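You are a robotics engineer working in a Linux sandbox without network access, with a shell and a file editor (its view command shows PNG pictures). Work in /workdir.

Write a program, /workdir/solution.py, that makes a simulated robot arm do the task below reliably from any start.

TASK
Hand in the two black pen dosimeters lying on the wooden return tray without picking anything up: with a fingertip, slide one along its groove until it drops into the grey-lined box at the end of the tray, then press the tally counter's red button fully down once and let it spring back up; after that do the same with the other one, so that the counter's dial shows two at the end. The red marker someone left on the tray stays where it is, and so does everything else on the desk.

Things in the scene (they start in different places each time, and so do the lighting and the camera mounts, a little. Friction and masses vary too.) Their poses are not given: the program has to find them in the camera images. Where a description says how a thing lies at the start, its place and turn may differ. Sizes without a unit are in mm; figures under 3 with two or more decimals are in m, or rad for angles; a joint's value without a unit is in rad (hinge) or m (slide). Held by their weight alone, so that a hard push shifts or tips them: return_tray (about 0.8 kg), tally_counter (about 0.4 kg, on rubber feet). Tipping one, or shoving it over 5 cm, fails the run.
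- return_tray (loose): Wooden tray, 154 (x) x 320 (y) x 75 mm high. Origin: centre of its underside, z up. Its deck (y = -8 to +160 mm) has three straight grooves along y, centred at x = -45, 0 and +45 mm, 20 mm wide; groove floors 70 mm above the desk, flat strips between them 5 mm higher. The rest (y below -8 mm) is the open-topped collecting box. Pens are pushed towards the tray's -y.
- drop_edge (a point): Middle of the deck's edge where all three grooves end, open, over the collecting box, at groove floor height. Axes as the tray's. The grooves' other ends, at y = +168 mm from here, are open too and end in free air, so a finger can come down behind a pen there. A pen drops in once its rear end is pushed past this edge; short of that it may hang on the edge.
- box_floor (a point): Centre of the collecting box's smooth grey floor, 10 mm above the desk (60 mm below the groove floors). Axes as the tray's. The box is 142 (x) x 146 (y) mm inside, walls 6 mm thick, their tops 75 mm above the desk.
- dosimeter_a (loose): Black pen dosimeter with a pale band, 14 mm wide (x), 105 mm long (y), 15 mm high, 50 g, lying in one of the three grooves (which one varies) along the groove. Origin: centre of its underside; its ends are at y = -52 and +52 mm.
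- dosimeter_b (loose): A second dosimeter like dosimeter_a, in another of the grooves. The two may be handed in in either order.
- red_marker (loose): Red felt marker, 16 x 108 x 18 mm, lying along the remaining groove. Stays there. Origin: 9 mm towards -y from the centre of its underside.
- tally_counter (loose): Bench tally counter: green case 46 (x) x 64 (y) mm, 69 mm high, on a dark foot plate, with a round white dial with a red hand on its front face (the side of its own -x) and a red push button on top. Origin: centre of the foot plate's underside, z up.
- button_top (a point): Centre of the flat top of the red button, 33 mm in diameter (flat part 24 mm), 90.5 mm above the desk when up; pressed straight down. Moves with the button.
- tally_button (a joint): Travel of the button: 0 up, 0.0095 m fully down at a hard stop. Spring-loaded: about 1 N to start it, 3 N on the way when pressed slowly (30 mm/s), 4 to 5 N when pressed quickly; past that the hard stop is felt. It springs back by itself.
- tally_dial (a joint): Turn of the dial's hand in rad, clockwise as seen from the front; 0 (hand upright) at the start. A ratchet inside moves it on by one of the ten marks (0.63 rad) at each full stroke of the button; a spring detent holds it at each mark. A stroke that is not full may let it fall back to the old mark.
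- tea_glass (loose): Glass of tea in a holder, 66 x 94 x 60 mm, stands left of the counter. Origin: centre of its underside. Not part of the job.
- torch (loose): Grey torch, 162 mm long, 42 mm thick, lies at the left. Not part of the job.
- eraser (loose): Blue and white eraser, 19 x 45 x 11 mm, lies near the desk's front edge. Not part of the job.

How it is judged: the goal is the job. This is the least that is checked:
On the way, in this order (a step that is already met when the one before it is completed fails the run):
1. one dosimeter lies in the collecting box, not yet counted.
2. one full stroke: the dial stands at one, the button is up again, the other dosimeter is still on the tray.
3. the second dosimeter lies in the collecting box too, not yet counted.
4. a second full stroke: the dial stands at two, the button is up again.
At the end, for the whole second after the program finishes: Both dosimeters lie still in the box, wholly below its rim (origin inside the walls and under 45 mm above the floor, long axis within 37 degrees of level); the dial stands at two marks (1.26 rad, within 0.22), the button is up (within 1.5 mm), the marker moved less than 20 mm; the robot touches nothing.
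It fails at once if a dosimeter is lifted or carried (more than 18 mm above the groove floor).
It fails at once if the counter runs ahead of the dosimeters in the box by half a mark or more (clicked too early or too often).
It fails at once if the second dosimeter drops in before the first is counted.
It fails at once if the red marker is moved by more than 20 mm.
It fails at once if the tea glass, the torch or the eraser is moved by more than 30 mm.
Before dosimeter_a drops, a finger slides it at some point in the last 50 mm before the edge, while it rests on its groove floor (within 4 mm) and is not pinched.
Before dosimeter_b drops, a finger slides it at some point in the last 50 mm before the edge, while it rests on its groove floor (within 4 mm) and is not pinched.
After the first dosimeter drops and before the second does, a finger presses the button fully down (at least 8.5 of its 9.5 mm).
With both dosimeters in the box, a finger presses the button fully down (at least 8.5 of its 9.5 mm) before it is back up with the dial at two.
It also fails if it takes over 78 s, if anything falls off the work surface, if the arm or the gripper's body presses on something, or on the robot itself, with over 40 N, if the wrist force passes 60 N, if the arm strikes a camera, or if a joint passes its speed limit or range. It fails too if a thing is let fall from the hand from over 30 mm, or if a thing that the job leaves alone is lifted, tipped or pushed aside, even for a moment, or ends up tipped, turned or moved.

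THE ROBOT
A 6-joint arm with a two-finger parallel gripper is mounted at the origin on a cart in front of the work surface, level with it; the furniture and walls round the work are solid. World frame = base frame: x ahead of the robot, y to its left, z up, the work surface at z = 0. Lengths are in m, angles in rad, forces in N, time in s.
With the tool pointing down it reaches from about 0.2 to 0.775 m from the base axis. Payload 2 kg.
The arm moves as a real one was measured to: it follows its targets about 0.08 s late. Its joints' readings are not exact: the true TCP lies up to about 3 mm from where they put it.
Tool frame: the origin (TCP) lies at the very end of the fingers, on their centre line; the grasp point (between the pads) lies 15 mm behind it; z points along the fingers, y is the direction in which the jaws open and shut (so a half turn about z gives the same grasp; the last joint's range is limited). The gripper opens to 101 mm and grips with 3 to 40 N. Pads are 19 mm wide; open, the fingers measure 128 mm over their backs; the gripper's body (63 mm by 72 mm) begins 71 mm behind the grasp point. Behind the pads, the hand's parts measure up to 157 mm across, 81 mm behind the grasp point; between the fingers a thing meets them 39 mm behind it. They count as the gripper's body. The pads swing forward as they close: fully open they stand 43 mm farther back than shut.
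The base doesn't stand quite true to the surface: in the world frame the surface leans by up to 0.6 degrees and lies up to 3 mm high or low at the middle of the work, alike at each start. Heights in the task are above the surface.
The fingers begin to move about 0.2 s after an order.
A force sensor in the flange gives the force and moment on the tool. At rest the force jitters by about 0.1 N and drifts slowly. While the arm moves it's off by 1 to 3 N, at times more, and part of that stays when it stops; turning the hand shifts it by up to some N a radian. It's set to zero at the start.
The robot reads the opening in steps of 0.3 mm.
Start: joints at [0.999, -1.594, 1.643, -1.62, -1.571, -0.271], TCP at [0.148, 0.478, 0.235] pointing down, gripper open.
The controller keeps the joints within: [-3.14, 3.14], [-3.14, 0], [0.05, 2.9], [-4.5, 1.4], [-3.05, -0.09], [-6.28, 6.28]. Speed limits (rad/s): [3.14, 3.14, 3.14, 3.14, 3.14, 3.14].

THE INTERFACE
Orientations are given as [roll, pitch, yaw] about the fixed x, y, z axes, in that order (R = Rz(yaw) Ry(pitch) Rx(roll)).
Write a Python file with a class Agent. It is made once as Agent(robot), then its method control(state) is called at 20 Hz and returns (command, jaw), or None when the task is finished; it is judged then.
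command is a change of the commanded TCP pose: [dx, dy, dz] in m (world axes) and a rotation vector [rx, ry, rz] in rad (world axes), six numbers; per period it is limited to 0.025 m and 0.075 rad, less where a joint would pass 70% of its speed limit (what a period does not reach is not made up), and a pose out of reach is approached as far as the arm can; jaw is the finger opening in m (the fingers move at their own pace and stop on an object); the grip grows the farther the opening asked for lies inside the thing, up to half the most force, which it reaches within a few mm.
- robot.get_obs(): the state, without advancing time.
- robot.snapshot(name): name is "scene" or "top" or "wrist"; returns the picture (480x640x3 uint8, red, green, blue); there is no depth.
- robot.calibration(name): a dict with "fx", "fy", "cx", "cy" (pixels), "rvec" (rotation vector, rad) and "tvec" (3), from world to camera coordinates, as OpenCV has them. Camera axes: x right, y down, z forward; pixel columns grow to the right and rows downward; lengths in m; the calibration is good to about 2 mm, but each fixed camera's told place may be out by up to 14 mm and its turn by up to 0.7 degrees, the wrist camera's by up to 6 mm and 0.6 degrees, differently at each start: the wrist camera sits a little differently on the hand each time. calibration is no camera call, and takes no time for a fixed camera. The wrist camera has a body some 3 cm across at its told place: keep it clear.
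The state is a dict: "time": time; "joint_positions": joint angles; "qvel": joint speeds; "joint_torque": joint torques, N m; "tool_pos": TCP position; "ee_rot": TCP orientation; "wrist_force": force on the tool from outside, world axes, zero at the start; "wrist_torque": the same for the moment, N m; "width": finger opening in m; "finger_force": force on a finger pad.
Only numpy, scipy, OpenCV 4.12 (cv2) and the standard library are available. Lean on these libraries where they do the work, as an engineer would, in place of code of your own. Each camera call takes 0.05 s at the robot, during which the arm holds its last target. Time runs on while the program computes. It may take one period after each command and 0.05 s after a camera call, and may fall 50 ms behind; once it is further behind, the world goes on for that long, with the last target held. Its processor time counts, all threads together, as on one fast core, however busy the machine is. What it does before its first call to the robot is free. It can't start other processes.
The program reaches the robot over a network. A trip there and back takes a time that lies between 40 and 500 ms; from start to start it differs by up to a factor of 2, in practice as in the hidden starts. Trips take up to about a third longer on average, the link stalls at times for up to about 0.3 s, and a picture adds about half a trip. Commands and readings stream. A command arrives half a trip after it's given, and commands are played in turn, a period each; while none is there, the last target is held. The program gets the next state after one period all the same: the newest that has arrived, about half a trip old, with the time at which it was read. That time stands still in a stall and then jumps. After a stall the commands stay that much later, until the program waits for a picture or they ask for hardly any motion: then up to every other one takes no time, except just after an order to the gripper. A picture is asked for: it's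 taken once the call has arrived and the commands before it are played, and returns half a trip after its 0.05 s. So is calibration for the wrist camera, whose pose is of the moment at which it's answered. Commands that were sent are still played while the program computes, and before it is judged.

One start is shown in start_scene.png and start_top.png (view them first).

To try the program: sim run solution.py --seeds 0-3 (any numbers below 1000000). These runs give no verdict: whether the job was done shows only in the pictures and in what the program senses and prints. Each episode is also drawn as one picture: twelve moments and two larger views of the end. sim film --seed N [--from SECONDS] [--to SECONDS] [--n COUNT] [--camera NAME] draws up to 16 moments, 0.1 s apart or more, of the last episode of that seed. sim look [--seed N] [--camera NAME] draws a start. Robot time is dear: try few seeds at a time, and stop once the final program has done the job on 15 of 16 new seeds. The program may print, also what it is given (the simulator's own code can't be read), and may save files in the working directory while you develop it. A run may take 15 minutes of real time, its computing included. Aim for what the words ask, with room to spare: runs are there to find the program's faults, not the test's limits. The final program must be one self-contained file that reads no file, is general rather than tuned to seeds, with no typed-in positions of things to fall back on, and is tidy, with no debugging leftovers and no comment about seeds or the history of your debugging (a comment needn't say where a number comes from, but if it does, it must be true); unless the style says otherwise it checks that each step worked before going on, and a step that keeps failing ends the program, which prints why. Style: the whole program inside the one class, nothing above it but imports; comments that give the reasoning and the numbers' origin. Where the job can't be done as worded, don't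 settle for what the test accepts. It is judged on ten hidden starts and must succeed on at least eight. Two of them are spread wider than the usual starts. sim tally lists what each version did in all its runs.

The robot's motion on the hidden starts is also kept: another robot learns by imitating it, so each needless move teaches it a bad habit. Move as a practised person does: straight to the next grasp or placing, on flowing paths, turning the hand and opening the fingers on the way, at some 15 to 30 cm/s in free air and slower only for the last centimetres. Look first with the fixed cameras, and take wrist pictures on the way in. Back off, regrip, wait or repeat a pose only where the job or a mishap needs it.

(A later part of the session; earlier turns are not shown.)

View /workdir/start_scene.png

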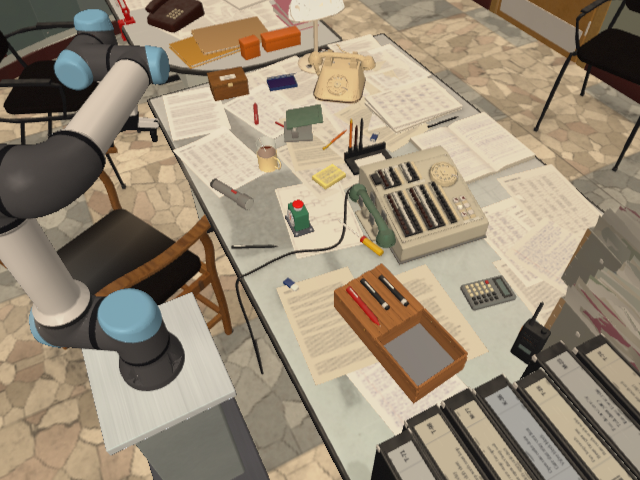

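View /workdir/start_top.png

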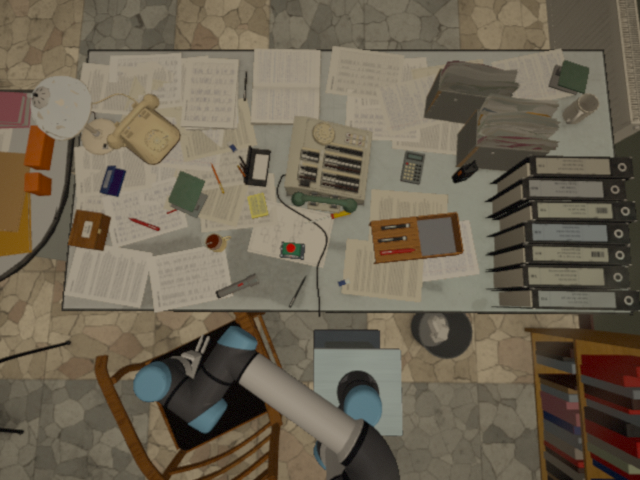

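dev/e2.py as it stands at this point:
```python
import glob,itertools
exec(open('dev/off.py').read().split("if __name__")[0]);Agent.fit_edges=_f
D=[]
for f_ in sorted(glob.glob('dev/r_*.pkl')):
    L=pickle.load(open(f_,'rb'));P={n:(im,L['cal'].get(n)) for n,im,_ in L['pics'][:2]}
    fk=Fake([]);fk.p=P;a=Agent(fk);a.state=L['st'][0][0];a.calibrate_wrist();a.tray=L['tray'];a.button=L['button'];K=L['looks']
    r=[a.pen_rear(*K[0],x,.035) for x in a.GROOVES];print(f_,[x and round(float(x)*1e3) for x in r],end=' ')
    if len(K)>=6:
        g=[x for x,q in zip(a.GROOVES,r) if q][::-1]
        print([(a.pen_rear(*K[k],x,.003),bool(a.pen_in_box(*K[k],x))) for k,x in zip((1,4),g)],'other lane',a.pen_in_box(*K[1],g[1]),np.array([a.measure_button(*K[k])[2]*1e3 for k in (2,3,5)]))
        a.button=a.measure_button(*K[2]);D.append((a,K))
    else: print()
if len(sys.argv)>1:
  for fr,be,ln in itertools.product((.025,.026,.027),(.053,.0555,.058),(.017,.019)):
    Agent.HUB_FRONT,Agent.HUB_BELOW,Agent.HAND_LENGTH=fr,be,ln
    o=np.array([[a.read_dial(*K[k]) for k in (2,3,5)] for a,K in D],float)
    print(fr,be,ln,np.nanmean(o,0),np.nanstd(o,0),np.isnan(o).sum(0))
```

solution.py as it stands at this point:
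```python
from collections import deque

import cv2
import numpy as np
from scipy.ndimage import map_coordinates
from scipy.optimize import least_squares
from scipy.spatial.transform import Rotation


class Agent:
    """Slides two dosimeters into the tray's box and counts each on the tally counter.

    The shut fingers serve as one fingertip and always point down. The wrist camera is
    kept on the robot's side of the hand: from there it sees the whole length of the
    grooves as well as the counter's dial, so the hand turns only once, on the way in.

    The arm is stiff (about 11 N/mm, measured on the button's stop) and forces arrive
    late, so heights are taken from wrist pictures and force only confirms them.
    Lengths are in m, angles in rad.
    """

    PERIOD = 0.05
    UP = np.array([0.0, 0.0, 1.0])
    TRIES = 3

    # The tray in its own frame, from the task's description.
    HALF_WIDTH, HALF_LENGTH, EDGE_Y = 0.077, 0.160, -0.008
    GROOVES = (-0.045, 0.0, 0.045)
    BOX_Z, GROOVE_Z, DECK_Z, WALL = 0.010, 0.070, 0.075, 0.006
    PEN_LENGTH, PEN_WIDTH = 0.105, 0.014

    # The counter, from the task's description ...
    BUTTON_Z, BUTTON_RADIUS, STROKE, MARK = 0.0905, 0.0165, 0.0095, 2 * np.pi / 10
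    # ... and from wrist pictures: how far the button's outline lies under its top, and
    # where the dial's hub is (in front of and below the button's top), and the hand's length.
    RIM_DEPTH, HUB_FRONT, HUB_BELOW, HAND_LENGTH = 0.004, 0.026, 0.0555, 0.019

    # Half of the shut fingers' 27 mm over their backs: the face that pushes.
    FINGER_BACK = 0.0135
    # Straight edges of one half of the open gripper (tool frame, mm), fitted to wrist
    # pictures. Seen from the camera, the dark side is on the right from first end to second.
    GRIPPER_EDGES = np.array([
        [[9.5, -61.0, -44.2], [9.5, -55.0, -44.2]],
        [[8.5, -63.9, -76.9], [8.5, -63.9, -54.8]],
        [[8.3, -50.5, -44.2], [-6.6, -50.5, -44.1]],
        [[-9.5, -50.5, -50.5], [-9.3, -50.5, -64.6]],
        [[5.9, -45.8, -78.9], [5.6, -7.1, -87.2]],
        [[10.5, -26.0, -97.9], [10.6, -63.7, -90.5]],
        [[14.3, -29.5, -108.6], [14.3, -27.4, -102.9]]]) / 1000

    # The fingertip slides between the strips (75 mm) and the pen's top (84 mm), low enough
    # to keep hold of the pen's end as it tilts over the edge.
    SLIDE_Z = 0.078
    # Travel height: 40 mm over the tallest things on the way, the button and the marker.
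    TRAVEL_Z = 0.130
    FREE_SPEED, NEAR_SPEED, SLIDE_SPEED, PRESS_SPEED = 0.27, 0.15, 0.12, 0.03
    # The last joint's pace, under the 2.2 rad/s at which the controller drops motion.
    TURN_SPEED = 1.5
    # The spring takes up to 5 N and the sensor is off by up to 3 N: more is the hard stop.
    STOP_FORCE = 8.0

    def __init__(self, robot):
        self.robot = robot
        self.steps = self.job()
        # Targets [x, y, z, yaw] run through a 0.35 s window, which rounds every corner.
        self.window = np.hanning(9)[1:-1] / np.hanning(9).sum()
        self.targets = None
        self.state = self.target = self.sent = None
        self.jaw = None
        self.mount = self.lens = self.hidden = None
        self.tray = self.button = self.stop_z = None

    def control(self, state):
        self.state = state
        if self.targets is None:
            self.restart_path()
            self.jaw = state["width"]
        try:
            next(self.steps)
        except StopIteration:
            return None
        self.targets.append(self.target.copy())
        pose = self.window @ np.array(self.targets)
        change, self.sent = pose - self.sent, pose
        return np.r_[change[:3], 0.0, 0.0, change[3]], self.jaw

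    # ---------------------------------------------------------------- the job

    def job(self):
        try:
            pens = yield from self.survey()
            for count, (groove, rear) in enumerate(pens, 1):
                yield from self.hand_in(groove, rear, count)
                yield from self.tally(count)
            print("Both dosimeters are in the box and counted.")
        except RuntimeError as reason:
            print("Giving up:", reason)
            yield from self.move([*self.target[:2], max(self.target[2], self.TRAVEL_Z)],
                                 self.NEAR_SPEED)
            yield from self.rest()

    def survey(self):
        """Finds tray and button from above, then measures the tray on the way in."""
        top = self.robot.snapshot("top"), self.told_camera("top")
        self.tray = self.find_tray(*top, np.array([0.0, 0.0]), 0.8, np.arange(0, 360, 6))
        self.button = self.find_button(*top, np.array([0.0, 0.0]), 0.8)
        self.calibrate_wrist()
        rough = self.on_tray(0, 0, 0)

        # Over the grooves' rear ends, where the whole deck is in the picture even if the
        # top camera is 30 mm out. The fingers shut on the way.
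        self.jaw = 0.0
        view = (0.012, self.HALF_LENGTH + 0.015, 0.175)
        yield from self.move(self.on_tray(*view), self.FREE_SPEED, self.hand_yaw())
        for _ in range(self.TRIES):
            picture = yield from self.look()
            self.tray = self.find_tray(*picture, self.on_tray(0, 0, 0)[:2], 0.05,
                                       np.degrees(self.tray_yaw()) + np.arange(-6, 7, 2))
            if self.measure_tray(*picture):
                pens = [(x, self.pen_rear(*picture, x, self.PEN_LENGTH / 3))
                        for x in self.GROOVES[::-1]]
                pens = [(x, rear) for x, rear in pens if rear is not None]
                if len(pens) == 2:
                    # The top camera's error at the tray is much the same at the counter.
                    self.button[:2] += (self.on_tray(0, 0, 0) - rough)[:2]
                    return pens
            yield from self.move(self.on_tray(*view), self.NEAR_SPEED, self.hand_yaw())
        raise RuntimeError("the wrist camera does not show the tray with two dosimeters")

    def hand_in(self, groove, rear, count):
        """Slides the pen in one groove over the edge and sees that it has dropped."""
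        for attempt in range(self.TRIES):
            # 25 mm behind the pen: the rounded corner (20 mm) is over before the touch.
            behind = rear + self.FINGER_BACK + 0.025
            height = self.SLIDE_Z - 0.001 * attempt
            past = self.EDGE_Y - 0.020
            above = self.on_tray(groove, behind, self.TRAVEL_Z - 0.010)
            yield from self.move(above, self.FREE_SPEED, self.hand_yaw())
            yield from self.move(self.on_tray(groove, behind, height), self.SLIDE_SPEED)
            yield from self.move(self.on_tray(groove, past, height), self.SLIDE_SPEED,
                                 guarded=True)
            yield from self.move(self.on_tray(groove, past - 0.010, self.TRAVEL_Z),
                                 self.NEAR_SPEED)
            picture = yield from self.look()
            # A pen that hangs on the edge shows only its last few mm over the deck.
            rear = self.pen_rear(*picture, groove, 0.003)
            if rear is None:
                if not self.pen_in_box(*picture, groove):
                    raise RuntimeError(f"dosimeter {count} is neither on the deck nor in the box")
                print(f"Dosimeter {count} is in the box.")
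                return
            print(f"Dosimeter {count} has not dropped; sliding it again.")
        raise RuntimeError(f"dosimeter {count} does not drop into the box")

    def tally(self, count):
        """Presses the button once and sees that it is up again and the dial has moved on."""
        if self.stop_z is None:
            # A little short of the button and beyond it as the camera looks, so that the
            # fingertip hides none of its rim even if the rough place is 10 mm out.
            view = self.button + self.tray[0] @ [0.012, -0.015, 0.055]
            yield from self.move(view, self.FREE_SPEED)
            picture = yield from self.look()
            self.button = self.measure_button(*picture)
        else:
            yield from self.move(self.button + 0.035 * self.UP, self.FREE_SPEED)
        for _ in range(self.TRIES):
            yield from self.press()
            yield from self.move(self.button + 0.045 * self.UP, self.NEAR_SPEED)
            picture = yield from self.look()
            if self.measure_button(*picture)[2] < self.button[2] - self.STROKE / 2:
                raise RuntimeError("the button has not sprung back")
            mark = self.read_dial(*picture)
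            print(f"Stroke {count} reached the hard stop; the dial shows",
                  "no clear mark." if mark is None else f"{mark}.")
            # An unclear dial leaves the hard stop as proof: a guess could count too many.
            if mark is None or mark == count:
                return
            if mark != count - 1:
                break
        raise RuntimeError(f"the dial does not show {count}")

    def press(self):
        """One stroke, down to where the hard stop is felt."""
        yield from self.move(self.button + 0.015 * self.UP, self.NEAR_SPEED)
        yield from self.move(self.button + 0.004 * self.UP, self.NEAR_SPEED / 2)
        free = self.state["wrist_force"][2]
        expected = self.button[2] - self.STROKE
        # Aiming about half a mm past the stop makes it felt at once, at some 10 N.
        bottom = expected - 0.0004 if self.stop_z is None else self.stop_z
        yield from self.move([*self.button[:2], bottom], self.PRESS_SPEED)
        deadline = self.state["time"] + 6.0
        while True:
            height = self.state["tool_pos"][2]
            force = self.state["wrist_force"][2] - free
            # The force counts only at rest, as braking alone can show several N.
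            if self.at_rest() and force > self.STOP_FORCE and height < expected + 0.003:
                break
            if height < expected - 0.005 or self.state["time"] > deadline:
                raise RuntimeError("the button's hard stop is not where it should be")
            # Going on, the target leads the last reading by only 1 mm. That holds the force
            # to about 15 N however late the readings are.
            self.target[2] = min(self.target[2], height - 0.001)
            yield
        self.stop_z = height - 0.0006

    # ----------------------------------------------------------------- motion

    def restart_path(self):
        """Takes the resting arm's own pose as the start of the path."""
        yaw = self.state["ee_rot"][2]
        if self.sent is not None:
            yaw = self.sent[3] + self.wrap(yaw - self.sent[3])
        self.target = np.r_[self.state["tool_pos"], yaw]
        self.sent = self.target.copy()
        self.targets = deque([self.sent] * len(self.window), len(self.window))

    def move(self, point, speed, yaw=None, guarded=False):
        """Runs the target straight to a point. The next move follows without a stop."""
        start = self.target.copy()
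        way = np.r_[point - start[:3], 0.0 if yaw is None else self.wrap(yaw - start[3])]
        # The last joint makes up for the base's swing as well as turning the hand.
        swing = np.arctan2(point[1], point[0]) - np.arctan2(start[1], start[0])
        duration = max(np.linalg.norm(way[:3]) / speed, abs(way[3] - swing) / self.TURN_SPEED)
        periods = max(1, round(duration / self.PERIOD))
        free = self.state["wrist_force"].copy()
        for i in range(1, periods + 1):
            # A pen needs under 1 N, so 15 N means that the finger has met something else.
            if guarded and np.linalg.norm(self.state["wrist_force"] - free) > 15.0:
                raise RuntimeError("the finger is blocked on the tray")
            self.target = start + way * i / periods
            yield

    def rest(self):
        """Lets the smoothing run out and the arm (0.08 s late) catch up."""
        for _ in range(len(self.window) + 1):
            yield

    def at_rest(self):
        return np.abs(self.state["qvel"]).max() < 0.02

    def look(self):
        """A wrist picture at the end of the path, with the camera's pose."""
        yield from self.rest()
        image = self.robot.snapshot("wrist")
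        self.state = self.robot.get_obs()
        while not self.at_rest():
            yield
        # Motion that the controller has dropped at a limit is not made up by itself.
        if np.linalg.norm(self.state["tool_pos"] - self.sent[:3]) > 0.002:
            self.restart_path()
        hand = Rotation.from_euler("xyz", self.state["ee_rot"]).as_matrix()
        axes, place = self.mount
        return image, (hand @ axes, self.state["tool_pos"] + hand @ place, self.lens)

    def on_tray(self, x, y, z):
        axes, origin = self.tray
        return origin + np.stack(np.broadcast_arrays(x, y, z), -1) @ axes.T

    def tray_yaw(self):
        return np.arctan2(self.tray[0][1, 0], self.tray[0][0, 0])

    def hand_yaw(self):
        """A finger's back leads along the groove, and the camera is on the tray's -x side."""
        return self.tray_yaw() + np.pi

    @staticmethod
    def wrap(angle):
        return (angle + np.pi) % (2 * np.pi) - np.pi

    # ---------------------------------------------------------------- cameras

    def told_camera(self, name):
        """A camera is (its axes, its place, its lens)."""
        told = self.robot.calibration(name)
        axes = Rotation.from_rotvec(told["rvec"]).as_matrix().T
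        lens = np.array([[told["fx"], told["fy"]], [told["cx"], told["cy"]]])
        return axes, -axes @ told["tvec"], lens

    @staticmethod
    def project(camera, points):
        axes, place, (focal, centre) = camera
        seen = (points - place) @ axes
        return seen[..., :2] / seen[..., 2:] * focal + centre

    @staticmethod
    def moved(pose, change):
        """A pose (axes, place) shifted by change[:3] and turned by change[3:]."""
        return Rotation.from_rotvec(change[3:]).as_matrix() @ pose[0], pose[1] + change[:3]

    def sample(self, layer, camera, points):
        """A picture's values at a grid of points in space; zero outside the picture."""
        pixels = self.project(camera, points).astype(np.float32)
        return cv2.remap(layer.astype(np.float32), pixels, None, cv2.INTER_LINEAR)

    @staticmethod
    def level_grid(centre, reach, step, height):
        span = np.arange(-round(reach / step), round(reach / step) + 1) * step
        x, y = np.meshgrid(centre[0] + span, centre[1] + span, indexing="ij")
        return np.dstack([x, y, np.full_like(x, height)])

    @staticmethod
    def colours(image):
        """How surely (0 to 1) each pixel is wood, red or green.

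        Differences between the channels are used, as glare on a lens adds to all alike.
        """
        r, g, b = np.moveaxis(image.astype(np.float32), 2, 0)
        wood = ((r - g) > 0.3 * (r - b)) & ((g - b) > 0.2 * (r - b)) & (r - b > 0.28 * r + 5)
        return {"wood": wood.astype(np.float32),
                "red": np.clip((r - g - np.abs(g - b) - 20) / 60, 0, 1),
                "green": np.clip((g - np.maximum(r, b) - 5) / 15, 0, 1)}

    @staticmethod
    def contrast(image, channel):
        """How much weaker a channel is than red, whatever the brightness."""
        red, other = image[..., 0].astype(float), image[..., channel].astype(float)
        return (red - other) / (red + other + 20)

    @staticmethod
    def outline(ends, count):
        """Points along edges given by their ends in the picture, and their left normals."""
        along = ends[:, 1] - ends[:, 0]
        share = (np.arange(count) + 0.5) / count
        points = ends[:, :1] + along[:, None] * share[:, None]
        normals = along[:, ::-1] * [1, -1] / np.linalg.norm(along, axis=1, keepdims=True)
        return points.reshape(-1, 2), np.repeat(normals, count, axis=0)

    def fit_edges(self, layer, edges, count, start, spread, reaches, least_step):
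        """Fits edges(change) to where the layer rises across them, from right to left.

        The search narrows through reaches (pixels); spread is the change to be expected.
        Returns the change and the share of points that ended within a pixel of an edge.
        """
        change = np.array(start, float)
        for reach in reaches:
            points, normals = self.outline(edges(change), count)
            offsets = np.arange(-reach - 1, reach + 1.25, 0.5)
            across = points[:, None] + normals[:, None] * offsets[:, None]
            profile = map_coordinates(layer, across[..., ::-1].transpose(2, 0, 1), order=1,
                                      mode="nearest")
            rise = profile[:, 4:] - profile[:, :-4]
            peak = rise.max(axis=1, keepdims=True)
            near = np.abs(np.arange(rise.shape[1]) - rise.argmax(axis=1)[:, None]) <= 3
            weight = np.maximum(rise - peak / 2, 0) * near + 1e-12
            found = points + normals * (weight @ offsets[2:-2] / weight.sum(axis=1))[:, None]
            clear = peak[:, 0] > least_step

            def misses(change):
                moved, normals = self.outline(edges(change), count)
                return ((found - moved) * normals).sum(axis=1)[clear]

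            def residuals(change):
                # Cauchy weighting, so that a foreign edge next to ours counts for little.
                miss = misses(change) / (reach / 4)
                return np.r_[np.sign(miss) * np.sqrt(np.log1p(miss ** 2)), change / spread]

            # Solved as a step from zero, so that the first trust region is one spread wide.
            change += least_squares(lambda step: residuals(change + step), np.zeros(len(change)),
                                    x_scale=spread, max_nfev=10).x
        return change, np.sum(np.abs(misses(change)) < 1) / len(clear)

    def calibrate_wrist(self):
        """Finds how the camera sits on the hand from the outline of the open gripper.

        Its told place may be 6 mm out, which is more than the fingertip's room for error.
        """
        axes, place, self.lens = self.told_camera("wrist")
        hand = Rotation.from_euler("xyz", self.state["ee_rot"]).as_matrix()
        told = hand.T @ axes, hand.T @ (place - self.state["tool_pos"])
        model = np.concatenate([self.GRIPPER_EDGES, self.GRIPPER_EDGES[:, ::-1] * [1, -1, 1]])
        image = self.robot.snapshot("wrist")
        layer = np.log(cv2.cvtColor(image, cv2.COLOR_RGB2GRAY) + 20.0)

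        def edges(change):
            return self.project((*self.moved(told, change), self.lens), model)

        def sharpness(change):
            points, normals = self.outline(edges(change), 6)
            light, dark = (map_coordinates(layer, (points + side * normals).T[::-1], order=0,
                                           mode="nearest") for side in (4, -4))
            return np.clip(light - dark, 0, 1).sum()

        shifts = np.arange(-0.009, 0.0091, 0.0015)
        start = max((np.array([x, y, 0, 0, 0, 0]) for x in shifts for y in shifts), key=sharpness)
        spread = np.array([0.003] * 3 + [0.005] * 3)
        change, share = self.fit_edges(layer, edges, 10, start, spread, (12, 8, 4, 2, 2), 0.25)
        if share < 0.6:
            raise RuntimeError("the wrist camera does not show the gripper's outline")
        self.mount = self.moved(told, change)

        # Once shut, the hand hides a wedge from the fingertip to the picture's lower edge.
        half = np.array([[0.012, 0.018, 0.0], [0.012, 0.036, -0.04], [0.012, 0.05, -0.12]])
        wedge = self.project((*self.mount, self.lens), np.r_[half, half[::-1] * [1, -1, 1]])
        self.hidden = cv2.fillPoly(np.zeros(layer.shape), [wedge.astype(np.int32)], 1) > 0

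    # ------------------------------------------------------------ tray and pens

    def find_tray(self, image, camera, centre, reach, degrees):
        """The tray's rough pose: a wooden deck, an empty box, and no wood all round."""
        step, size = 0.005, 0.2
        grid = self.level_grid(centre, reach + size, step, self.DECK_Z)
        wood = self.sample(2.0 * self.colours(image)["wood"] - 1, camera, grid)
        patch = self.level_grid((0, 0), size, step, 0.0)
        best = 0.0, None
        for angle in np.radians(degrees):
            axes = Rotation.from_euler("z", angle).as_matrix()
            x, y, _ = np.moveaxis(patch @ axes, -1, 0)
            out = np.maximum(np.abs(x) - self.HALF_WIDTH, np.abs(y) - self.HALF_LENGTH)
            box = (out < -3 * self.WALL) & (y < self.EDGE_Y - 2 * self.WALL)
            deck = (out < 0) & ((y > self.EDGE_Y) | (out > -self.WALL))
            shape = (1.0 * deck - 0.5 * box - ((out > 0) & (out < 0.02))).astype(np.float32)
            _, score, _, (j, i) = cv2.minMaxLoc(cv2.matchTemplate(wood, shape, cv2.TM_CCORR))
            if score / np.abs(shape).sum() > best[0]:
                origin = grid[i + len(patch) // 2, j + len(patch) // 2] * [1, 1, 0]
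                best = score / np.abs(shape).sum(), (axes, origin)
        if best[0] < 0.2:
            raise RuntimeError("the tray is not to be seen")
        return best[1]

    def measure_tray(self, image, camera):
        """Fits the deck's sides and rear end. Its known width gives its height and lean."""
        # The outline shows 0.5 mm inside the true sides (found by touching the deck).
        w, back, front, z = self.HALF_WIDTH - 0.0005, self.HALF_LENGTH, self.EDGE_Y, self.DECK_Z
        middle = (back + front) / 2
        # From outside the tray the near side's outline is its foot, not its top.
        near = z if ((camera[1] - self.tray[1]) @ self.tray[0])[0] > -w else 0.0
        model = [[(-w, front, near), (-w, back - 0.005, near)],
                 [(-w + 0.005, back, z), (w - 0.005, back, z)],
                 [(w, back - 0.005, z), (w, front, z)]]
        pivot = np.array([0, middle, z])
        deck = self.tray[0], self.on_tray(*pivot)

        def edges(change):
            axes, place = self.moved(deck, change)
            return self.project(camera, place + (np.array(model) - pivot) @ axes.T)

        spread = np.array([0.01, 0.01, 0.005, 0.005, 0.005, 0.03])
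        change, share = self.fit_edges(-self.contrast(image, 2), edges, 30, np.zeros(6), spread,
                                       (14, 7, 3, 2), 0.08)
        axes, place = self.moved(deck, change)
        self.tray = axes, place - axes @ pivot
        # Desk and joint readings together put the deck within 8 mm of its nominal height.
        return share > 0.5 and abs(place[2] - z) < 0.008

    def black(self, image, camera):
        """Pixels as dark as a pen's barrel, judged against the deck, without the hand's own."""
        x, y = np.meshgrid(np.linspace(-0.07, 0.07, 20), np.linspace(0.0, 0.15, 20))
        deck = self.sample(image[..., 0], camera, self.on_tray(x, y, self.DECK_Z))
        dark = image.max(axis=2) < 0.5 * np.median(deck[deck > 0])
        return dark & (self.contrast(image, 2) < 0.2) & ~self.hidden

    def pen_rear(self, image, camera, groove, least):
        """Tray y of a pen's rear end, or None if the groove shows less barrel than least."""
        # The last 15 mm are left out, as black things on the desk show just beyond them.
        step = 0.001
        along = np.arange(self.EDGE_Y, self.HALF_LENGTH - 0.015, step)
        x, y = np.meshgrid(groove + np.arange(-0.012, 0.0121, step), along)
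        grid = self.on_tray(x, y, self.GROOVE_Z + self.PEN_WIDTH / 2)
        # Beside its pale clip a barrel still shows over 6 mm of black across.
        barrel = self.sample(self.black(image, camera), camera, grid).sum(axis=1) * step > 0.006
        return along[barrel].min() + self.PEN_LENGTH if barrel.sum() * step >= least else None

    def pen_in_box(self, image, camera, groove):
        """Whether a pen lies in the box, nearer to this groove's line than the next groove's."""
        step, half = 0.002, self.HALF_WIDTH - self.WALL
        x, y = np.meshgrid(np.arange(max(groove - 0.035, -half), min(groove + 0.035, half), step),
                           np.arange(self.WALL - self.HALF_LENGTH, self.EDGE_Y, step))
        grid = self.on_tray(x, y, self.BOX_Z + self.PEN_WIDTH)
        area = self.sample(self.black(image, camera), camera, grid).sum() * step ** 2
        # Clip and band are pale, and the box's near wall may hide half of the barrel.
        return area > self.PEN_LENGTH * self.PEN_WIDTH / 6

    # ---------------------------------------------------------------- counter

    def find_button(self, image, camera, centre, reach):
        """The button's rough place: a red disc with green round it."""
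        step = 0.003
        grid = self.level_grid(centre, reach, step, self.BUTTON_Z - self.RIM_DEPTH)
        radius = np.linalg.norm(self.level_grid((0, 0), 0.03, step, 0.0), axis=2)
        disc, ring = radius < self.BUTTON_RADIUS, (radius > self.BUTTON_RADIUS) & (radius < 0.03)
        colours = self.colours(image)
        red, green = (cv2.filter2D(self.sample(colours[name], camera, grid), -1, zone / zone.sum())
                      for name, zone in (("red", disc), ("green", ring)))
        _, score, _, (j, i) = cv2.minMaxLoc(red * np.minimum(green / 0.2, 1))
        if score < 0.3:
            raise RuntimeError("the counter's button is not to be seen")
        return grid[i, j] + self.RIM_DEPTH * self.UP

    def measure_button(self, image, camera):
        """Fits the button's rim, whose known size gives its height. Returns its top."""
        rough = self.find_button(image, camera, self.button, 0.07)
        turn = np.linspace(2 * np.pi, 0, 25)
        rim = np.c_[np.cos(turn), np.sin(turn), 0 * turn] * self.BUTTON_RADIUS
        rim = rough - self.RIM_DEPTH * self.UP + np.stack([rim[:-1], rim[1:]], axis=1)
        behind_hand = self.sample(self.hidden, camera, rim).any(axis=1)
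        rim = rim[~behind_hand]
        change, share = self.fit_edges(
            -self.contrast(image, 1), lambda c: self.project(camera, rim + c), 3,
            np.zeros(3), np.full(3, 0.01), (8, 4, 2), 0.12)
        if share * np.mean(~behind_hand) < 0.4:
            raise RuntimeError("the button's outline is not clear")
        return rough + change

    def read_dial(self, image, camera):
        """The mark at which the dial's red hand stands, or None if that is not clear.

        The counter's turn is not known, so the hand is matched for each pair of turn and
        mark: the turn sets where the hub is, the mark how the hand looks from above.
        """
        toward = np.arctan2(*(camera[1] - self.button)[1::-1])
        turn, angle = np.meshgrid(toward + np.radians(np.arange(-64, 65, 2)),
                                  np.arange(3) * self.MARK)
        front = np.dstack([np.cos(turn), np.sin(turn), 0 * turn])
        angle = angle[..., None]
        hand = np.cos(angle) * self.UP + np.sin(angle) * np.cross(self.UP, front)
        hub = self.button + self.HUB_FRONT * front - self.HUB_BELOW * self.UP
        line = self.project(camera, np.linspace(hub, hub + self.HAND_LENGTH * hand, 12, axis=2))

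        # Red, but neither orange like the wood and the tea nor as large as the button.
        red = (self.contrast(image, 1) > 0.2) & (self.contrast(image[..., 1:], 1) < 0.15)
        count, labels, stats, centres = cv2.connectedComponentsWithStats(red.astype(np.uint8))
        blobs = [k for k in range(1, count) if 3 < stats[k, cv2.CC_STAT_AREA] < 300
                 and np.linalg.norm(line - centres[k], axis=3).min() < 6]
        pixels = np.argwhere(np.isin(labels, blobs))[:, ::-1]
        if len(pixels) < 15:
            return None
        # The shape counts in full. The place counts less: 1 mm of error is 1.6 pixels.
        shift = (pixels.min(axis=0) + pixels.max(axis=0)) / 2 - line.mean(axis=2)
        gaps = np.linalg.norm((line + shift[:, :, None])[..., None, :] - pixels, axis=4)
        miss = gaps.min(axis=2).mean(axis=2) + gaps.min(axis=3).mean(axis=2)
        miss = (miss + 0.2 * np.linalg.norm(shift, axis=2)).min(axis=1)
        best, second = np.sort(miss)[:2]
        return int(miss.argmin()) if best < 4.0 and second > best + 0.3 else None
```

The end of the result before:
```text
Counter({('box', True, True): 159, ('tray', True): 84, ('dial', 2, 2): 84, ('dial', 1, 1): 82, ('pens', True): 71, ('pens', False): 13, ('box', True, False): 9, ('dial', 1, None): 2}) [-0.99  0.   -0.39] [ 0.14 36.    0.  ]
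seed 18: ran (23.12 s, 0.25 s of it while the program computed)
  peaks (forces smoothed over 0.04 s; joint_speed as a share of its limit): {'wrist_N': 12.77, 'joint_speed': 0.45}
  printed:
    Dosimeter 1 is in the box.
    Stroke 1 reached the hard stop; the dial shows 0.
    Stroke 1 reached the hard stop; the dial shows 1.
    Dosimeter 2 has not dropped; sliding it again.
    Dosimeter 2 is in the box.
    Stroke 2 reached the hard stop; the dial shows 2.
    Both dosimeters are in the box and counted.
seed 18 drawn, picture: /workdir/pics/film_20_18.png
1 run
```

```bash
cd /workdir; python3 - <<'E'
s=open('solution.py').read()
def rep(a,b):
    global s
    assert s.count(a)==1,a
    s=s.replace(a,b)
a=s.index("    def black(");b=s.index("    def pen_rear(")
s=s[:a]+'''    def black(self, image, camera, grid):
        """Which points of a grid are colourless and much darker than what the pen lies on."""
        seen = self.sample(~self.hidden, camera, grid) > 0.99
        if not seen.any():
            raise RuntimeError("the wrist camera has lost the tray")
        value = self.sample(image.max(axis=2), camera, grid)
        colourless = self.sample(self.contrast(image, 2), camera, grid) < 0.16
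        # A pen covers under half of the grid, so the 65th percentile is deck or box floor.
        return seen & colourless & (value < 0.72 * np.percentile(value[seen], 65))

'''+s[b:]
rep("barrel = self.sample(self.black(image, camera), camera, grid).sum(axis=1) * step > 0.006","barrel = self.black(image, camera, grid).sum(axis=1) * step > 0.006")
rep("area = self.sample(self.black(image, camera), camera, grid).sum() * step ** 2","area = self.black(image, camera, grid).sum() * step ** 2")
open('solution.py','w').write(s)
E
python3 dev/e6.py; python3 dev/e2.py; awk 'length>100' solution.py; cat solution.py
```

```text
Counter({('box', True, True): 168, ('tray', True): 84, ('pens', True): 84, ('dial', 2, 2): 84, ('dial', 1, 1): 82, ('dial', 1, None): 2}) [-0.99  0.   -0.39] [0.14 1.   0.  ]
dev/r_000.pkl [132, None, 141] [(None, True), (None, True)] other lane False [92.18 90.24 90.23]
dev/r_001.pkl [None, 126, 137] [(None, True), (None, True)] other lane False [91.76 90.95 90.94]
dev/r_002.pkl [None, 138, 138] [(None, True), (None, True)] other lane False [92.75 91.73 91.75]
dev/r_003.pkl [None, 134, 128] 
dev/r_004.pkl [None, 134, 133] [(None, True), (None, True)] other lane False [90.48 91.87 91.77]
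dev/r_005.pkl [132, 146, None] [(None, True), (None, True)] other lane False [92.73 90.73 90.74]
dev/r_006.pkl [None, 126, 146] [(None, True), (None, True)] other lane False [90.95 91.68 91.51]
dev/r_007.pkl [144, 133, None] [(None, True), (None, True)] other lane True [92.61 91.38 91.1 ]
dev/r_008.pkl [None, 144, 140] [(None, True), (None, True)] other lane False [92.62 90.99 90.81]
dev/r_009.pkl [127, None, 128] [(None, True), (None, True)] other lane False [92.37 91.37 91.37]
dev/r_010.pkl [144, None, 130] [(None, True), (None, True)] other lane False [93.01 91.94 92.33]
dev/r_011.pkl [None, 134, 128] [(None, True), (None, True)] other lane False [92.83 91.37 91.38]
dev/r_012.pkl [124, None, 139] [(None, True), (None, True)] other lane False [92.29 91.29 91.3 ]
dev/r_013.pkl [131, None, 145] [(None, True), (None, True)] other lane False [92.49 90.92 90.86]
dev/r_014.pkl [126, 145, None] [(None, True), (None, True)] other lane False [92.24 90.75 90.31]
from collections import deque

import cv2
import numpy as np
from scipy.ndimage import map_coordinates
from scipy.optimize import least_squares
from scipy.spatial.transform import Rotation


class Agent:
    """Slides two dosimeters into the tray's box and counts each on the tally counter.

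    The shut fingers serve as one fingertip and always point down. The wrist camera is
    kept on the robot's side of the hand: from there it sees the whole length of the
    grooves as well as the counter's dial, so the hand turns only once, on the way in.

    The arm is stiff (about 11 N/mm, measured on the button's stop) and forces arrive
    late, so heights are taken from wrist pictures and force only confirms them.
    Lengths are in m, angles in rad.
    """

    PERIOD = 0.05
    UP = np.array([0.0, 0.0, 1.0])
    TRIES = 3

    # The tray in its own frame, from the task's description.
    HALF_WIDTH, HALF_LENGTH, EDGE_Y = 0.077, 0.160, -0.008
    GROOVES = (-0.045, 0.0, 0.045)
    BOX_Z, GROOVE_Z, DECK_Z, WALL = 0.010, 0.070, 0.075, 0.006
    PEN_LENGTH, PEN_WIDTH = 0.105, 0.014

    # The counter, from the task's description ...
    BUTTON_Z, BUTTON_RADIUS, STROKE, MARK = 0.0905, 0.0165, 0.0095, 2 * np.pi / 10
    # ... and from wrist pictures: how far the button's outline lies under its top, and
    # where the dial's hub is (in front of and below the button's top), and the hand's length.
    RIM_DEPTH, HUB_FRONT, HUB_BELOW, HAND_LENGTH = 0.004, 0.026, 0.0555, 0.019

    # Half of the shut fingers' 27 mm over their backs: the face that pushes.
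    FINGER_BACK = 0.0135
    # Straight edges of one half of the open gripper (tool frame, mm), fitted to wrist
    # pictures. Seen from the camera, the dark side is on the right from first end to second.
    GRIPPER_EDGES = np.array([
        [[9.5, -61.0, -44.2], [9.5, -55.0, -44.2]],
        [[8.5, -63.9, -76.9], [8.5, -63.9, -54.8]],
        [[8.3, -50.5, -44.2], [-6.6, -50.5, -44.1]],
        [[-9.5, -50.5, -50.5], [-9.3, -50.5, -64.6]],
        [[5.9, -45.8, -78.9], [5.6, -7.1, -87.2]],
        [[10.5, -26.0, -97.9], [10.6, -63.7, -90.5]],
        [[14.3, -29.5, -108.6], [14.3, -27.4, -102.9]]]) / 1000

    # The fingertip slides between the strips (75 mm) and the pen's top (84 mm), low enough
    # to keep hold of the pen's end as it tilts over the edge.
    SLIDE_Z = 0.078
    # Travel height: 40 mm over the tallest things on the way, the button and the marker.
    TRAVEL_Z = 0.130
    FREE_SPEED, NEAR_SPEED, SLIDE_SPEED, PRESS_SPEED = 0.27, 0.15, 0.12, 0.03
    # The last joint's pace, under the 2.2 rad/s at which the controller drops motion.
    TURN_SPEED = 1.5
    # The spring takes up to 5 N and the sensor is off by up to 3 N: more is the hard stop.
    STOP_FORCE = 8.0

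    def __init__(self, robot):
        self.robot = robot
        self.steps = self.job()
        # Targets [x, y, z, yaw] run through a 0.35 s window, which rounds every corner.
        self.window = np.hanning(9)[1:-1] / np.hanning(9).sum()
        self.targets = None
        self.state = self.target = self.sent = None
        self.jaw = None
        self.mount = self.lens = self.hidden = None
        self.tray = self.button = self.stop_z = None

    def control(self, state):
        self.state = state
        if self.targets is None:
            self.restart_path()
            self.jaw = state["width"]
        try:
            next(self.steps)
        except StopIteration:
            return None
        self.targets.append(self.target.copy())
        pose = self.window @ np.array(self.targets)
        change, self.sent = pose - self.sent, pose
        return np.r_[change[:3], 0.0, 0.0, change[3]], self.jaw

    # ---------------------------------------------------------------- the job

    def job(self):
        try:
            pens = yield from self.survey()
            for count, (groove, rear) in enumerate(pens, 1):
                yield from self.hand_in(groove, rear, count)
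                yield from self.tally(count)
            print("Both dosimeters are in the box and counted.")
        except RuntimeError as reason:
            print("Giving up:", reason)
            yield from self.move([*self.target[:2], max(self.target[2], self.TRAVEL_Z)],
                                 self.NEAR_SPEED)
            yield from self.rest()

    def survey(self):
        """Finds tray and button from above, then measures the tray on the way in."""
        top = self.robot.snapshot("top"), self.told_camera("top")
        self.tray = self.find_tray(*top, np.array([0.0, 0.0]), 0.8, np.arange(0, 360, 6))
        self.button = self.find_button(*top, np.array([0.0, 0.0]), 0.8)
        self.calibrate_wrist()
        rough = self.on_tray(0, 0, 0)

        # Over the grooves' rear ends, where the whole deck is in the picture even if the
        # top camera is 30 mm out. The fingers shut on the way.
        self.jaw = 0.0
        view = (0.012, self.HALF_LENGTH + 0.015, 0.175)
        yield from self.move(self.on_tray(*view), self.FREE_SPEED, self.hand_yaw())
        for _ in range(self.TRIES):
            picture = yield from self.look()
            self.tray = self.find_tray(*picture, self.on_tray(0, 0, 0)[:2], 0.05,
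                                       np.degrees(self.tray_yaw()) + np.arange(-6, 7, 2))
            if self.measure_tray(*picture):
                pens = [(x, self.pen_rear(*picture, x, self.PEN_LENGTH / 3))
                        for x in self.GROOVES[::-1]]
                pens = [(x, rear) for x, rear in pens if rear is not None]
                if len(pens) == 2:
                    # The top camera's error at the tray is much the same at the counter.
                    self.button[:2] += (self.on_tray(0, 0, 0) - rough)[:2]
                    return pens
            yield from self.move(self.on_tray(*view), self.NEAR_SPEED, self.hand_yaw())
        raise RuntimeError("the wrist camera does not show the tray with two dosimeters")

    def hand_in(self, groove, rear, count):
        """Slides the pen in one groove over the edge and sees that it has dropped."""
        for attempt in range(self.TRIES):
            # 25 mm behind the pen: the rounded corner (20 mm) is over before the touch.
            behind = rear + self.FINGER_BACK + 0.025
            height = self.SLIDE_Z - 0.001 * attempt
            past = self.EDGE_Y - 0.020
            above = self.on_tray(groove, behind, self.TRAVEL_Z - 0.010)
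            yield from self.move(above, self.FREE_SPEED, self.hand_yaw())
            yield from self.move(self.on_tray(groove, behind, height), self.SLIDE_SPEED)
            yield from self.move(self.on_tray(groove, past, height), self.SLIDE_SPEED,
                                 guarded=True)
            yield from self.move(self.on_tray(groove, past - 0.010, self.TRAVEL_Z),
                                 self.NEAR_SPEED)
            picture = yield from self.look()
            # A pen that hangs on the edge shows only its last few mm over the deck.
            rear = self.pen_rear(*picture, groove, 0.003)
            if rear is None:
                if not self.pen_in_box(*picture, groove):
                    raise RuntimeError(f"dosimeter {count} is neither on the deck nor in the box")
                print(f"Dosimeter {count} is in the box.")
                return
            print(f"Dosimeter {count} has not dropped; sliding it again.")
        raise RuntimeError(f"dosimeter {count} does not drop into the box")

    def tally(self, count):
        """Presses the button once and sees that it is up again and the dial has moved on."""
        if self.stop_z is None:
            # A little short of the button and beyond it as the camera looks, so that the
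            # fingertip hides none of its rim even if the rough place is 10 mm out.
            view = self.button + self.tray[0] @ [0.012, -0.015, 0.055]
            yield from self.move(view, self.FREE_SPEED)
            picture = yield from self.look()
            self.button = self.measure_button(*picture)
        else:
            yield from self.move(self.button + 0.035 * self.UP, self.FREE_SPEED)
        for _ in range(self.TRIES):
            yield from self.press()
            yield from self.move(self.button + 0.045 * self.UP, self.NEAR_SPEED)
            picture = yield from self.look()
            if self.measure_button(*picture)[2] < self.button[2] - self.STROKE / 2:
                raise RuntimeError("the button has not sprung back")
            mark = self.read_dial(*picture)
            print(f"Stroke {count} reached the hard stop; the dial shows",
                  "no clear mark." if mark is None else f"{mark}.")
            # An unclear dial leaves the hard stop as proof: a guess could count too many.
            if mark is None or mark == count:
                return
            if mark != count - 1:
                break
        raise RuntimeError(f"the dial does not show {count}")

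    def press(self):
        """One stroke, down to where the hard stop is felt."""
        yield from self.move(self.button + 0.015 * self.UP, self.NEAR_SPEED)
        yield from self.move(self.button + 0.004 * self.UP, self.NEAR_SPEED / 2)
        free = self.state["wrist_force"][2]
        expected = self.button[2] - self.STROKE
        # Aiming about half a mm past the stop makes it felt at once, at some 10 N.
        bottom = expected - 0.0004 if self.stop_z is None else self.stop_z
        yield from self.move([*self.button[:2], bottom], self.PRESS_SPEED)
        deadline = self.state["time"] + 6.0
        while True:
            height = self.state["tool_pos"][2]
            force = self.state["wrist_force"][2] - free
            # The force counts only at rest, as braking alone can show several N.
            if self.at_rest() and force > self.STOP_FORCE and height < expected + 0.003:
                break
            if height < expected - 0.005 or self.state["time"] > deadline:
                raise RuntimeError("the button's hard stop is not where it should be")
            # Going on, the target leads the last reading by only 1 mm. That holds the force
            # to about 15 N however late the readings are.
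            self.target[2] = min(self.target[2], height - 0.001)
            yield
        self.stop_z = height - 0.0006

    # ----------------------------------------------------------------- motion

    def restart_path(self):
        """Takes the resting arm's own pose as the start of the path."""
        yaw = self.state["ee_rot"][2]
        if self.sent is not None:
            yaw = self.sent[3] + self.wrap(yaw - self.sent[3])
        self.target = np.r_[self.state["tool_pos"], yaw]
        self.sent = self.target.copy()
        self.targets = deque([self.sent] * len(self.window), len(self.window))

    def move(self, point, speed, yaw=None, guarded=False):
        """Runs the target straight to a point. The next move follows without a stop."""
        start = self.target.copy()
        way = np.r_[point - start[:3], 0.0 if yaw is None else self.wrap(yaw - start[3])]
        # The last joint makes up for the base's swing as well as turning the hand.
        swing = np.arctan2(point[1], point[0]) - np.arctan2(start[1], start[0])
        duration = max(np.linalg.norm(way[:3]) / speed, abs(way[3] - swing) / self.TURN_SPEED)
        periods = max(1, round(duration / self.PERIOD))
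        free = self.state["wrist_force"].copy()
        for i in range(1, periods + 1):
            # A pen needs under 1 N, so 15 N means that the finger has met something else.
            if guarded and np.linalg.norm(self.state["wrist_force"] - free) > 15.0:
                raise RuntimeError("the finger is blocked on the tray")
            self.target = start + way * i / periods
            yield

    def rest(self):
        """Lets the smoothing run out and the arm (0.08 s late) catch up."""
        for _ in range(len(self.window) + 1):
            yield

    def at_rest(self):
        return np.abs(self.state["qvel"]).max() < 0.02

    def look(self):
        """A wrist picture at the end of the path, with the camera's pose."""
        yield from self.rest()
        image = self.robot.snapshot("wrist")
        self.state = self.robot.get_obs()
        while not self.at_rest():
            yield
        # Motion that the controller has dropped at a limit is not made up by itself.
        if np.linalg.norm(self.state["tool_pos"] - self.sent[:3]) > 0.002:
            self.restart_path()
        hand = Rotation.from_euler("xyz", self.state["ee_rot"]).as_matrix()
        axes, place = self.mount
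        return image, (hand @ axes, self.state["tool_pos"] + hand @ place, self.lens)

    def on_tray(self, x, y, z):
        axes, origin = self.tray
        return origin + np.stack(np.broadcast_arrays(x, y, z), -1) @ axes.T

    def tray_yaw(self):
        return np.arctan2(self.tray[0][1, 0], self.tray[0][0, 0])

    def hand_yaw(self):
        """A finger's back leads along the groove, and the camera is on the tray's -x side."""
        return self.tray_yaw() + np.pi

    @staticmethod
    def wrap(angle):
        return (angle + np.pi) % (2 * np.pi) - np.pi

    # ---------------------------------------------------------------- cameras

    def told_camera(self, name):
        """A camera is (its axes, its place, its lens)."""
        told = self.robot.calibration(name)
        axes = Rotation.from_rotvec(told["rvec"]).as_matrix().T
        lens = np.array([[told["fx"], told["fy"]], [told["cx"], told["cy"]]])
        return axes, -axes @ told["tvec"], lens

    @staticmethod
    def project(camera, points):
        axes, place, (focal, centre) = camera
        seen = (points - place) @ axes
        return seen[..., :2] / seen[..., 2:] * focal + centre

    @staticmethod
    def moved(pose, change):
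        """A pose (axes, place) shifted by change[:3] and turned by change[3:]."""
        return Rotation.from_rotvec(change[3:]).as_matrix() @ pose[0], pose[1] + change[:3]

    def sample(self, layer, camera, points):
        """A picture's values at a grid of points in space; zero outside the picture."""
        pixels = self.project(camera, points).astype(np.float32)
        return cv2.remap(layer.astype(np.float32), pixels, None, cv2.INTER_LINEAR)

    @staticmethod
    def level_grid(centre, reach, step, height):
        span = np.arange(-round(reach / step), round(reach / step) + 1) * step
        x, y = np.meshgrid(centre[0] + span, centre[1] + span, indexing="ij")
        return np.dstack([x, y, np.full_like(x, height)])

    @staticmethod
    def colours(image):
        """How surely (0 to 1) each pixel is wood, red or green.

        Differences between the channels are used, as glare on a lens adds to all alike.
        """
        r, g, b = np.moveaxis(image.astype(np.float32), 2, 0)
        wood = ((r - g) > 0.3 * (r - b)) & ((g - b) > 0.2 * (r - b)) & (r - b > 0.28 * r + 5)
        return {"wood": wood.astype(np.float32),
                "red": np.clip((r - g - np.abs(g - b) - 20) / 60, 0, 1),
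                "green": np.clip((g - np.maximum(r, b) - 5) / 15, 0, 1)}

    @staticmethod
    def contrast(image, channel):
        """How much weaker a channel is than red, whatever the brightness."""
        red, other = image[..., 0].astype(float), image[..., channel].astype(float)
        return (red - other) / (red + other + 20)

    @staticmethod
    def outline(ends, count):
        """Points along edges given by their ends in the picture, and their left normals."""
        along = ends[:, 1] - ends[:, 0]
        share = (np.arange(count) + 0.5) / count
        points = ends[:, :1] + along[:, None] * share[:, None]
        normals = along[:, ::-1] * [1, -1] / np.linalg.norm(along, axis=1, keepdims=True)
        return points.reshape(-1, 2), np.repeat(normals, count, axis=0)

    def fit_edges(self, layer, edges, count, start, spread, reaches, least_step):
        """Fits edges(change) to where the layer rises across them, from right to left.

        The search narrows through reaches (pixels); spread is the change to be expected.
        Returns the change and the share of points that ended within a pixel of an edge.
        """
        change = np.array(start, float)
        for reach in reaches:
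            points, normals = self.outline(edges(change), count)
            offsets = np.arange(-reach - 1, reach + 1.25, 0.5)
            across = points[:, None] + normals[:, None] * offsets[:, None]
            profile = map_coordinates(layer, across[..., ::-1].transpose(2, 0, 1), order=1,
                                      mode="nearest")
            rise = profile[:, 4:] - profile[:, :-4]
            peak = rise.max(axis=1, keepdims=True)
            near = np.abs(np.arange(rise.shape[1]) - rise.argmax(axis=1)[:, None]) <= 3
            weight = np.maximum(rise - peak / 2, 0) * near + 1e-12
            found = points + normals * (weight @ offsets[2:-2] / weight.sum(axis=1))[:, None]
            clear = peak[:, 0] > least_step

            def misses(change):
                moved, normals = self.outline(edges(change), count)
                return ((found - moved) * normals).sum(axis=1)[clear]

            def residuals(change):
                # Cauchy weighting, so that a foreign edge next to ours counts for little.
                miss = misses(change) / (reach / 4)
                return np.r_[np.sign(miss) * np.sqrt(np.log1p(miss ** 2)), change / spread]

            # Solved as a step from zero, so that the first trust region is one spread wide.
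            change += least_squares(lambda step: residuals(change + step), np.zeros(len(change)),
                                    x_scale=spread, max_nfev=10).x
        return change, np.sum(np.abs(misses(change)) < 1) / len(clear)

    def calibrate_wrist(self):
        """Finds how the camera sits on the hand from the outline of the open gripper.

        Its told place may be 6 mm out, which is more than the fingertip's room for error.
        """
        axes, place, self.lens = self.told_camera("wrist")
        hand = Rotation.from_euler("xyz", self.state["ee_rot"]).as_matrix()
        told = hand.T @ axes, hand.T @ (place - self.state["tool_pos"])
        model = np.concatenate([self.GRIPPER_EDGES, self.GRIPPER_EDGES[:, ::-1] * [1, -1, 1]])
        image = self.robot.snapshot("wrist")
        layer = np.log(cv2.cvtColor(image, cv2.COLOR_RGB2GRAY) + 20.0)

        def edges(change):
            return self.project((*self.moved(told, change), self.lens), model)

        def sharpness(change):
            points, normals = self.outline(edges(change), 6)
            light, dark = (map_coordinates(layer, (points + side * normals).T[::-1], order=0,
                                           mode="nearest") for side in (4, -4))
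            return np.clip(light - dark, 0, 1).sum()

        shifts = np.arange(-0.009, 0.0091, 0.0015)
        start = max((np.array([x, y, 0, 0, 0, 0]) for x in shifts for y in shifts), key=sharpness)
        spread = np.array([0.003] * 3 + [0.005] * 3)
        change, share = self.fit_edges(layer, edges, 10, start, spread, (12, 8, 4, 2, 2), 0.25)
        if share < 0.6:
            raise RuntimeError("the wrist camera does not show the gripper's outline")
        self.mount = self.moved(told, change)

        # Once shut, the hand hides a wedge from the fingertip to the picture's lower edge.
        half = np.array([[0.012, 0.018, 0.0], [0.012, 0.036, -0.04], [0.012, 0.05, -0.12]])
        wedge = self.project((*self.mount, self.lens), np.r_[half, half[::-1] * [1, -1, 1]])
        self.hidden = cv2.fillPoly(np.zeros(layer.shape), [wedge.astype(np.int32)], 1) > 0

    # ------------------------------------------------------------ tray and pens

    def find_tray(self, image, camera, centre, reach, degrees):
        """The tray's rough pose: a wooden deck, an empty box, and no wood all round."""
        step, size = 0.005, 0.2
        grid = self.level_grid(centre, reach + size, step, self.DECK_Z)
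        wood = self.sample(2.0 * self.colours(image)["wood"] - 1, camera, grid)
        patch = self.level_grid((0, 0), size, step, 0.0)
        best = 0.0, None
        for angle in np.radians(degrees):
            axes = Rotation.from_euler("z", angle).as_matrix()
            x, y, _ = np.moveaxis(patch @ axes, -1, 0)
            out = np.maximum(np.abs(x) - self.HALF_WIDTH, np.abs(y) - self.HALF_LENGTH)
            box = (out < -3 * self.WALL) & (y < self.EDGE_Y - 2 * self.WALL)
            deck = (out < 0) & ((y > self.EDGE_Y) | (out > -self.WALL))
            shape = (1.0 * deck - 0.5 * box - ((out > 0) & (out < 0.02))).astype(np.float32)
            _, score, _, (j, i) = cv2.minMaxLoc(cv2.matchTemplate(wood, shape, cv2.TM_CCORR))
            if score / np.abs(shape).sum() > best[0]:
                origin = grid[i + len(patch) // 2, j + len(patch) // 2] * [1, 1, 0]
                best = score / np.abs(shape).sum(), (axes, origin)
        if best[0] < 0.2:
            raise RuntimeError("the tray is not to be seen")
        return best[1]

    def measure_tray(self, image, camera):
        """Fits the deck's sides and rear end. Its known width gives its height and lean."""
        # The outline shows 0.5 mm inside the true sides (found by touching the deck).
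        w, back, front, z = self.HALF_WIDTH - 0.0005, self.HALF_LENGTH, self.EDGE_Y, self.DECK_Z
        middle = (back + front) / 2
        # From outside the tray the near side's outline is its foot, not its top.
        near = z if ((camera[1] - self.tray[1]) @ self.tray[0])[0] > -w else 0.0
        model = [[(-w, front, near), (-w, back - 0.005, near)],
                 [(-w + 0.005, back, z), (w - 0.005, back, z)],
                 [(w, back - 0.005, z), (w, front, z)]]
        pivot = np.array([0, middle, z])
        deck = self.tray[0], self.on_tray(*pivot)

        def edges(change):
            axes, place = self.moved(deck, change)
            return self.project(camera, place + (np.array(model) - pivot) @ axes.T)

        spread = np.array([0.01, 0.01, 0.005, 0.005, 0.005, 0.03])
        change, share = self.fit_edges(-self.contrast(image, 2), edges, 30, np.zeros(6), spread,
                                       (14, 7, 3, 2), 0.08)
        axes, place = self.moved(deck, change)
        self.tray = axes, place - axes @ pivot
        # Desk and joint readings together put the deck within 8 mm of its nominal height.
        return share > 0.5 and abs(place[2] - z) < 0.008

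    def black(self, image, camera, grid):
        """Which points of a grid are colourless and much darker than what the pen lies on."""
        seen = self.sample(~self.hidden, camera, grid) > 0.99
        if not seen.any():
            raise RuntimeError("the wrist camera has lost the tray")
        value = self.sample(image.max(axis=2), camera, grid)
        colourless = self.sample(self.contrast(image, 2), camera, grid) < 0.16
        # A pen covers under half of the grid, so the 65th percentile is deck or box floor.
        return seen & colourless & (value < 0.72 * np.percentile(value[seen], 65))

    def pen_rear(self, image, camera, groove, least):
        """Tray y of a pen's rear end, or None if the groove shows less barrel than least."""
        # The last 15 mm are left out, as black things on the desk show just beyond them.
        step = 0.001
        along = np.arange(self.EDGE_Y, self.HALF_LENGTH - 0.015, step)
        x, y = np.meshgrid(groove + np.arange(-0.012, 0.0121, step), along)
        grid = self.on_tray(x, y, self.GROOVE_Z + self.PEN_WIDTH / 2)
        # Beside its pale clip a barrel still shows over 6 mm of black across.
        barrel = self.black(image, camera, grid).sum(axis=1) * step > 0.006
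        return along[barrel].min() + self.PEN_LENGTH if barrel.sum() * step >= least else None

    def pen_in_box(self, image, camera, groove):
        """Whether a pen lies in the box, nearer to this groove's line than the next groove's."""
        step, half = 0.002, self.HALF_WIDTH - self.WALL
        x, y = np.meshgrid(np.arange(max(groove - 0.035, -half), min(groove + 0.035, half), step),
                           np.arange(self.WALL - self.HALF_LENGTH, self.EDGE_Y, step))
        grid = self.on_tray(x, y, self.BOX_Z + self.PEN_WIDTH)
        area = self.black(image, camera, grid).sum() * step ** 2
        # Clip and band are pale, and the box's near wall may hide half of the barrel.
        return area > self.PEN_LENGTH * self.PEN_WIDTH / 6

    # ---------------------------------------------------------------- counter

    def find_button(self, image, camera, centre, reach):
        """The button's rough place: a red disc with green round it."""
        step = 0.003
        grid = self.level_grid(centre, reach, step, self.BUTTON_Z - self.RIM_DEPTH)
        radius = np.linalg.norm(self.level_grid((0, 0), 0.03, step, 0.0), axis=2)
        disc, ring = radius < self.BUTTON_RADIUS, (radius > self.BUTTON_RADIUS) & (radius < 0.03)
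        colours = self.colours(image)
        red, green = (cv2.filter2D(self.sample(colours[name], camera, grid), -1, zone / zone.sum())
                      for name, zone in (("red", disc), ("green", ring)))
        _, score, _, (j, i) = cv2.minMaxLoc(red * np.minimum(green / 0.2, 1))
        if score < 0.3:
            raise RuntimeError("the counter's button is not to be seen")
        return grid[i, j] + self.RIM_DEPTH * self.UP

    def measure_button(self, image, camera):
        """Fits the button's rim, whose known size gives its height. Returns its top."""
        rough = self.find_button(image, camera, self.button, 0.07)
        turn = np.linspace(2 * np.pi, 0, 25)
        rim = np.c_[np.cos(turn), np.sin(turn), 0 * turn] * self.BUTTON_RADIUS
        rim = rough - self.RIM_DEPTH * self.UP + np.stack([rim[:-1], rim[1:]], axis=1)
        behind_hand = self.sample(self.hidden, camera, rim).any(axis=1)
        rim = rim[~behind_hand]
        change, share = self.fit_edges(
            -self.contrast(image, 1), lambda c: self.project(camera, rim + c), 3,
            np.zeros(3), np.full(3, 0.01), (8, 4, 2), 0.12)
        if share * np.mean(~behind_hand) < 0.4:
            raise RuntimeError("the button's outline is not clear")
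        return rough + change

    def read_dial(self, image, camera):
        """The mark at which the dial's red hand stands, or None if that is not clear.

        The counter's turn is not known, so the hand is matched for each pair of turn and
        mark: the turn sets where the hub is, the mark how the hand looks from above.
        """
        toward = np.arctan2(*(camera[1] - self.button)[1::-1])
        turn, angle = np.meshgrid(toward + np.radians(np.arange(-64, 65, 2)),
                                  np.arange(3) * self.MARK)
        front = np.dstack([np.cos(turn), np.sin(turn), 0 * turn])
        angle = angle[..., None]
        hand = np.cos(angle) * self.UP + np.sin(angle) * np.cross(self.UP, front)
        hub = self.button + self.HUB_FRONT * front - self.HUB_BELOW * self.UP
        line = self.project(camera, np.linspace(hub, hub + self.HAND_LENGTH * hand, 12, axis=2))

        # Red, but neither orange like the wood and the tea nor as large as the button.
        red = (self.contrast(image, 1) > 0.2) & (self.contrast(image[..., 1:], 1) < 0.15)
        count, labels, stats, centres = cv2.connectedComponentsWithStats(red.astype(np.uint8))
        blobs = [k for k in range(1, count) if 3 < stats[k, cv2.CC_STAT_AREA] < 300
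                 and np.linalg.norm(line - centres[k], axis=3).min() < 6]
        pixels = np.argwhere(np.isin(labels, blobs))[:, ::-1]
        if len(pixels) < 15:
            return None
        # The shape counts in full. The place counts less: 1 mm of error is 1.6 pixels.
        shift = (pixels.min(axis=0) + pixels.max(axis=0)) / 2 - line.mean(axis=2)
        gaps = np.linalg.norm((line + shift[:, :, None])[..., None, :] - pixels, axis=4)
        miss = gaps.min(axis=2).mean(axis=2) + gaps.min(axis=3).mean(axis=2)
        miss = (miss + 0.2 * np.linalg.norm(shift, axis=2)).min(axis=1)
        best, second = np.sort(miss)[:2]
        return int(miss.argmin()) if best < 4.0 and second > best + 0.3 else None
```

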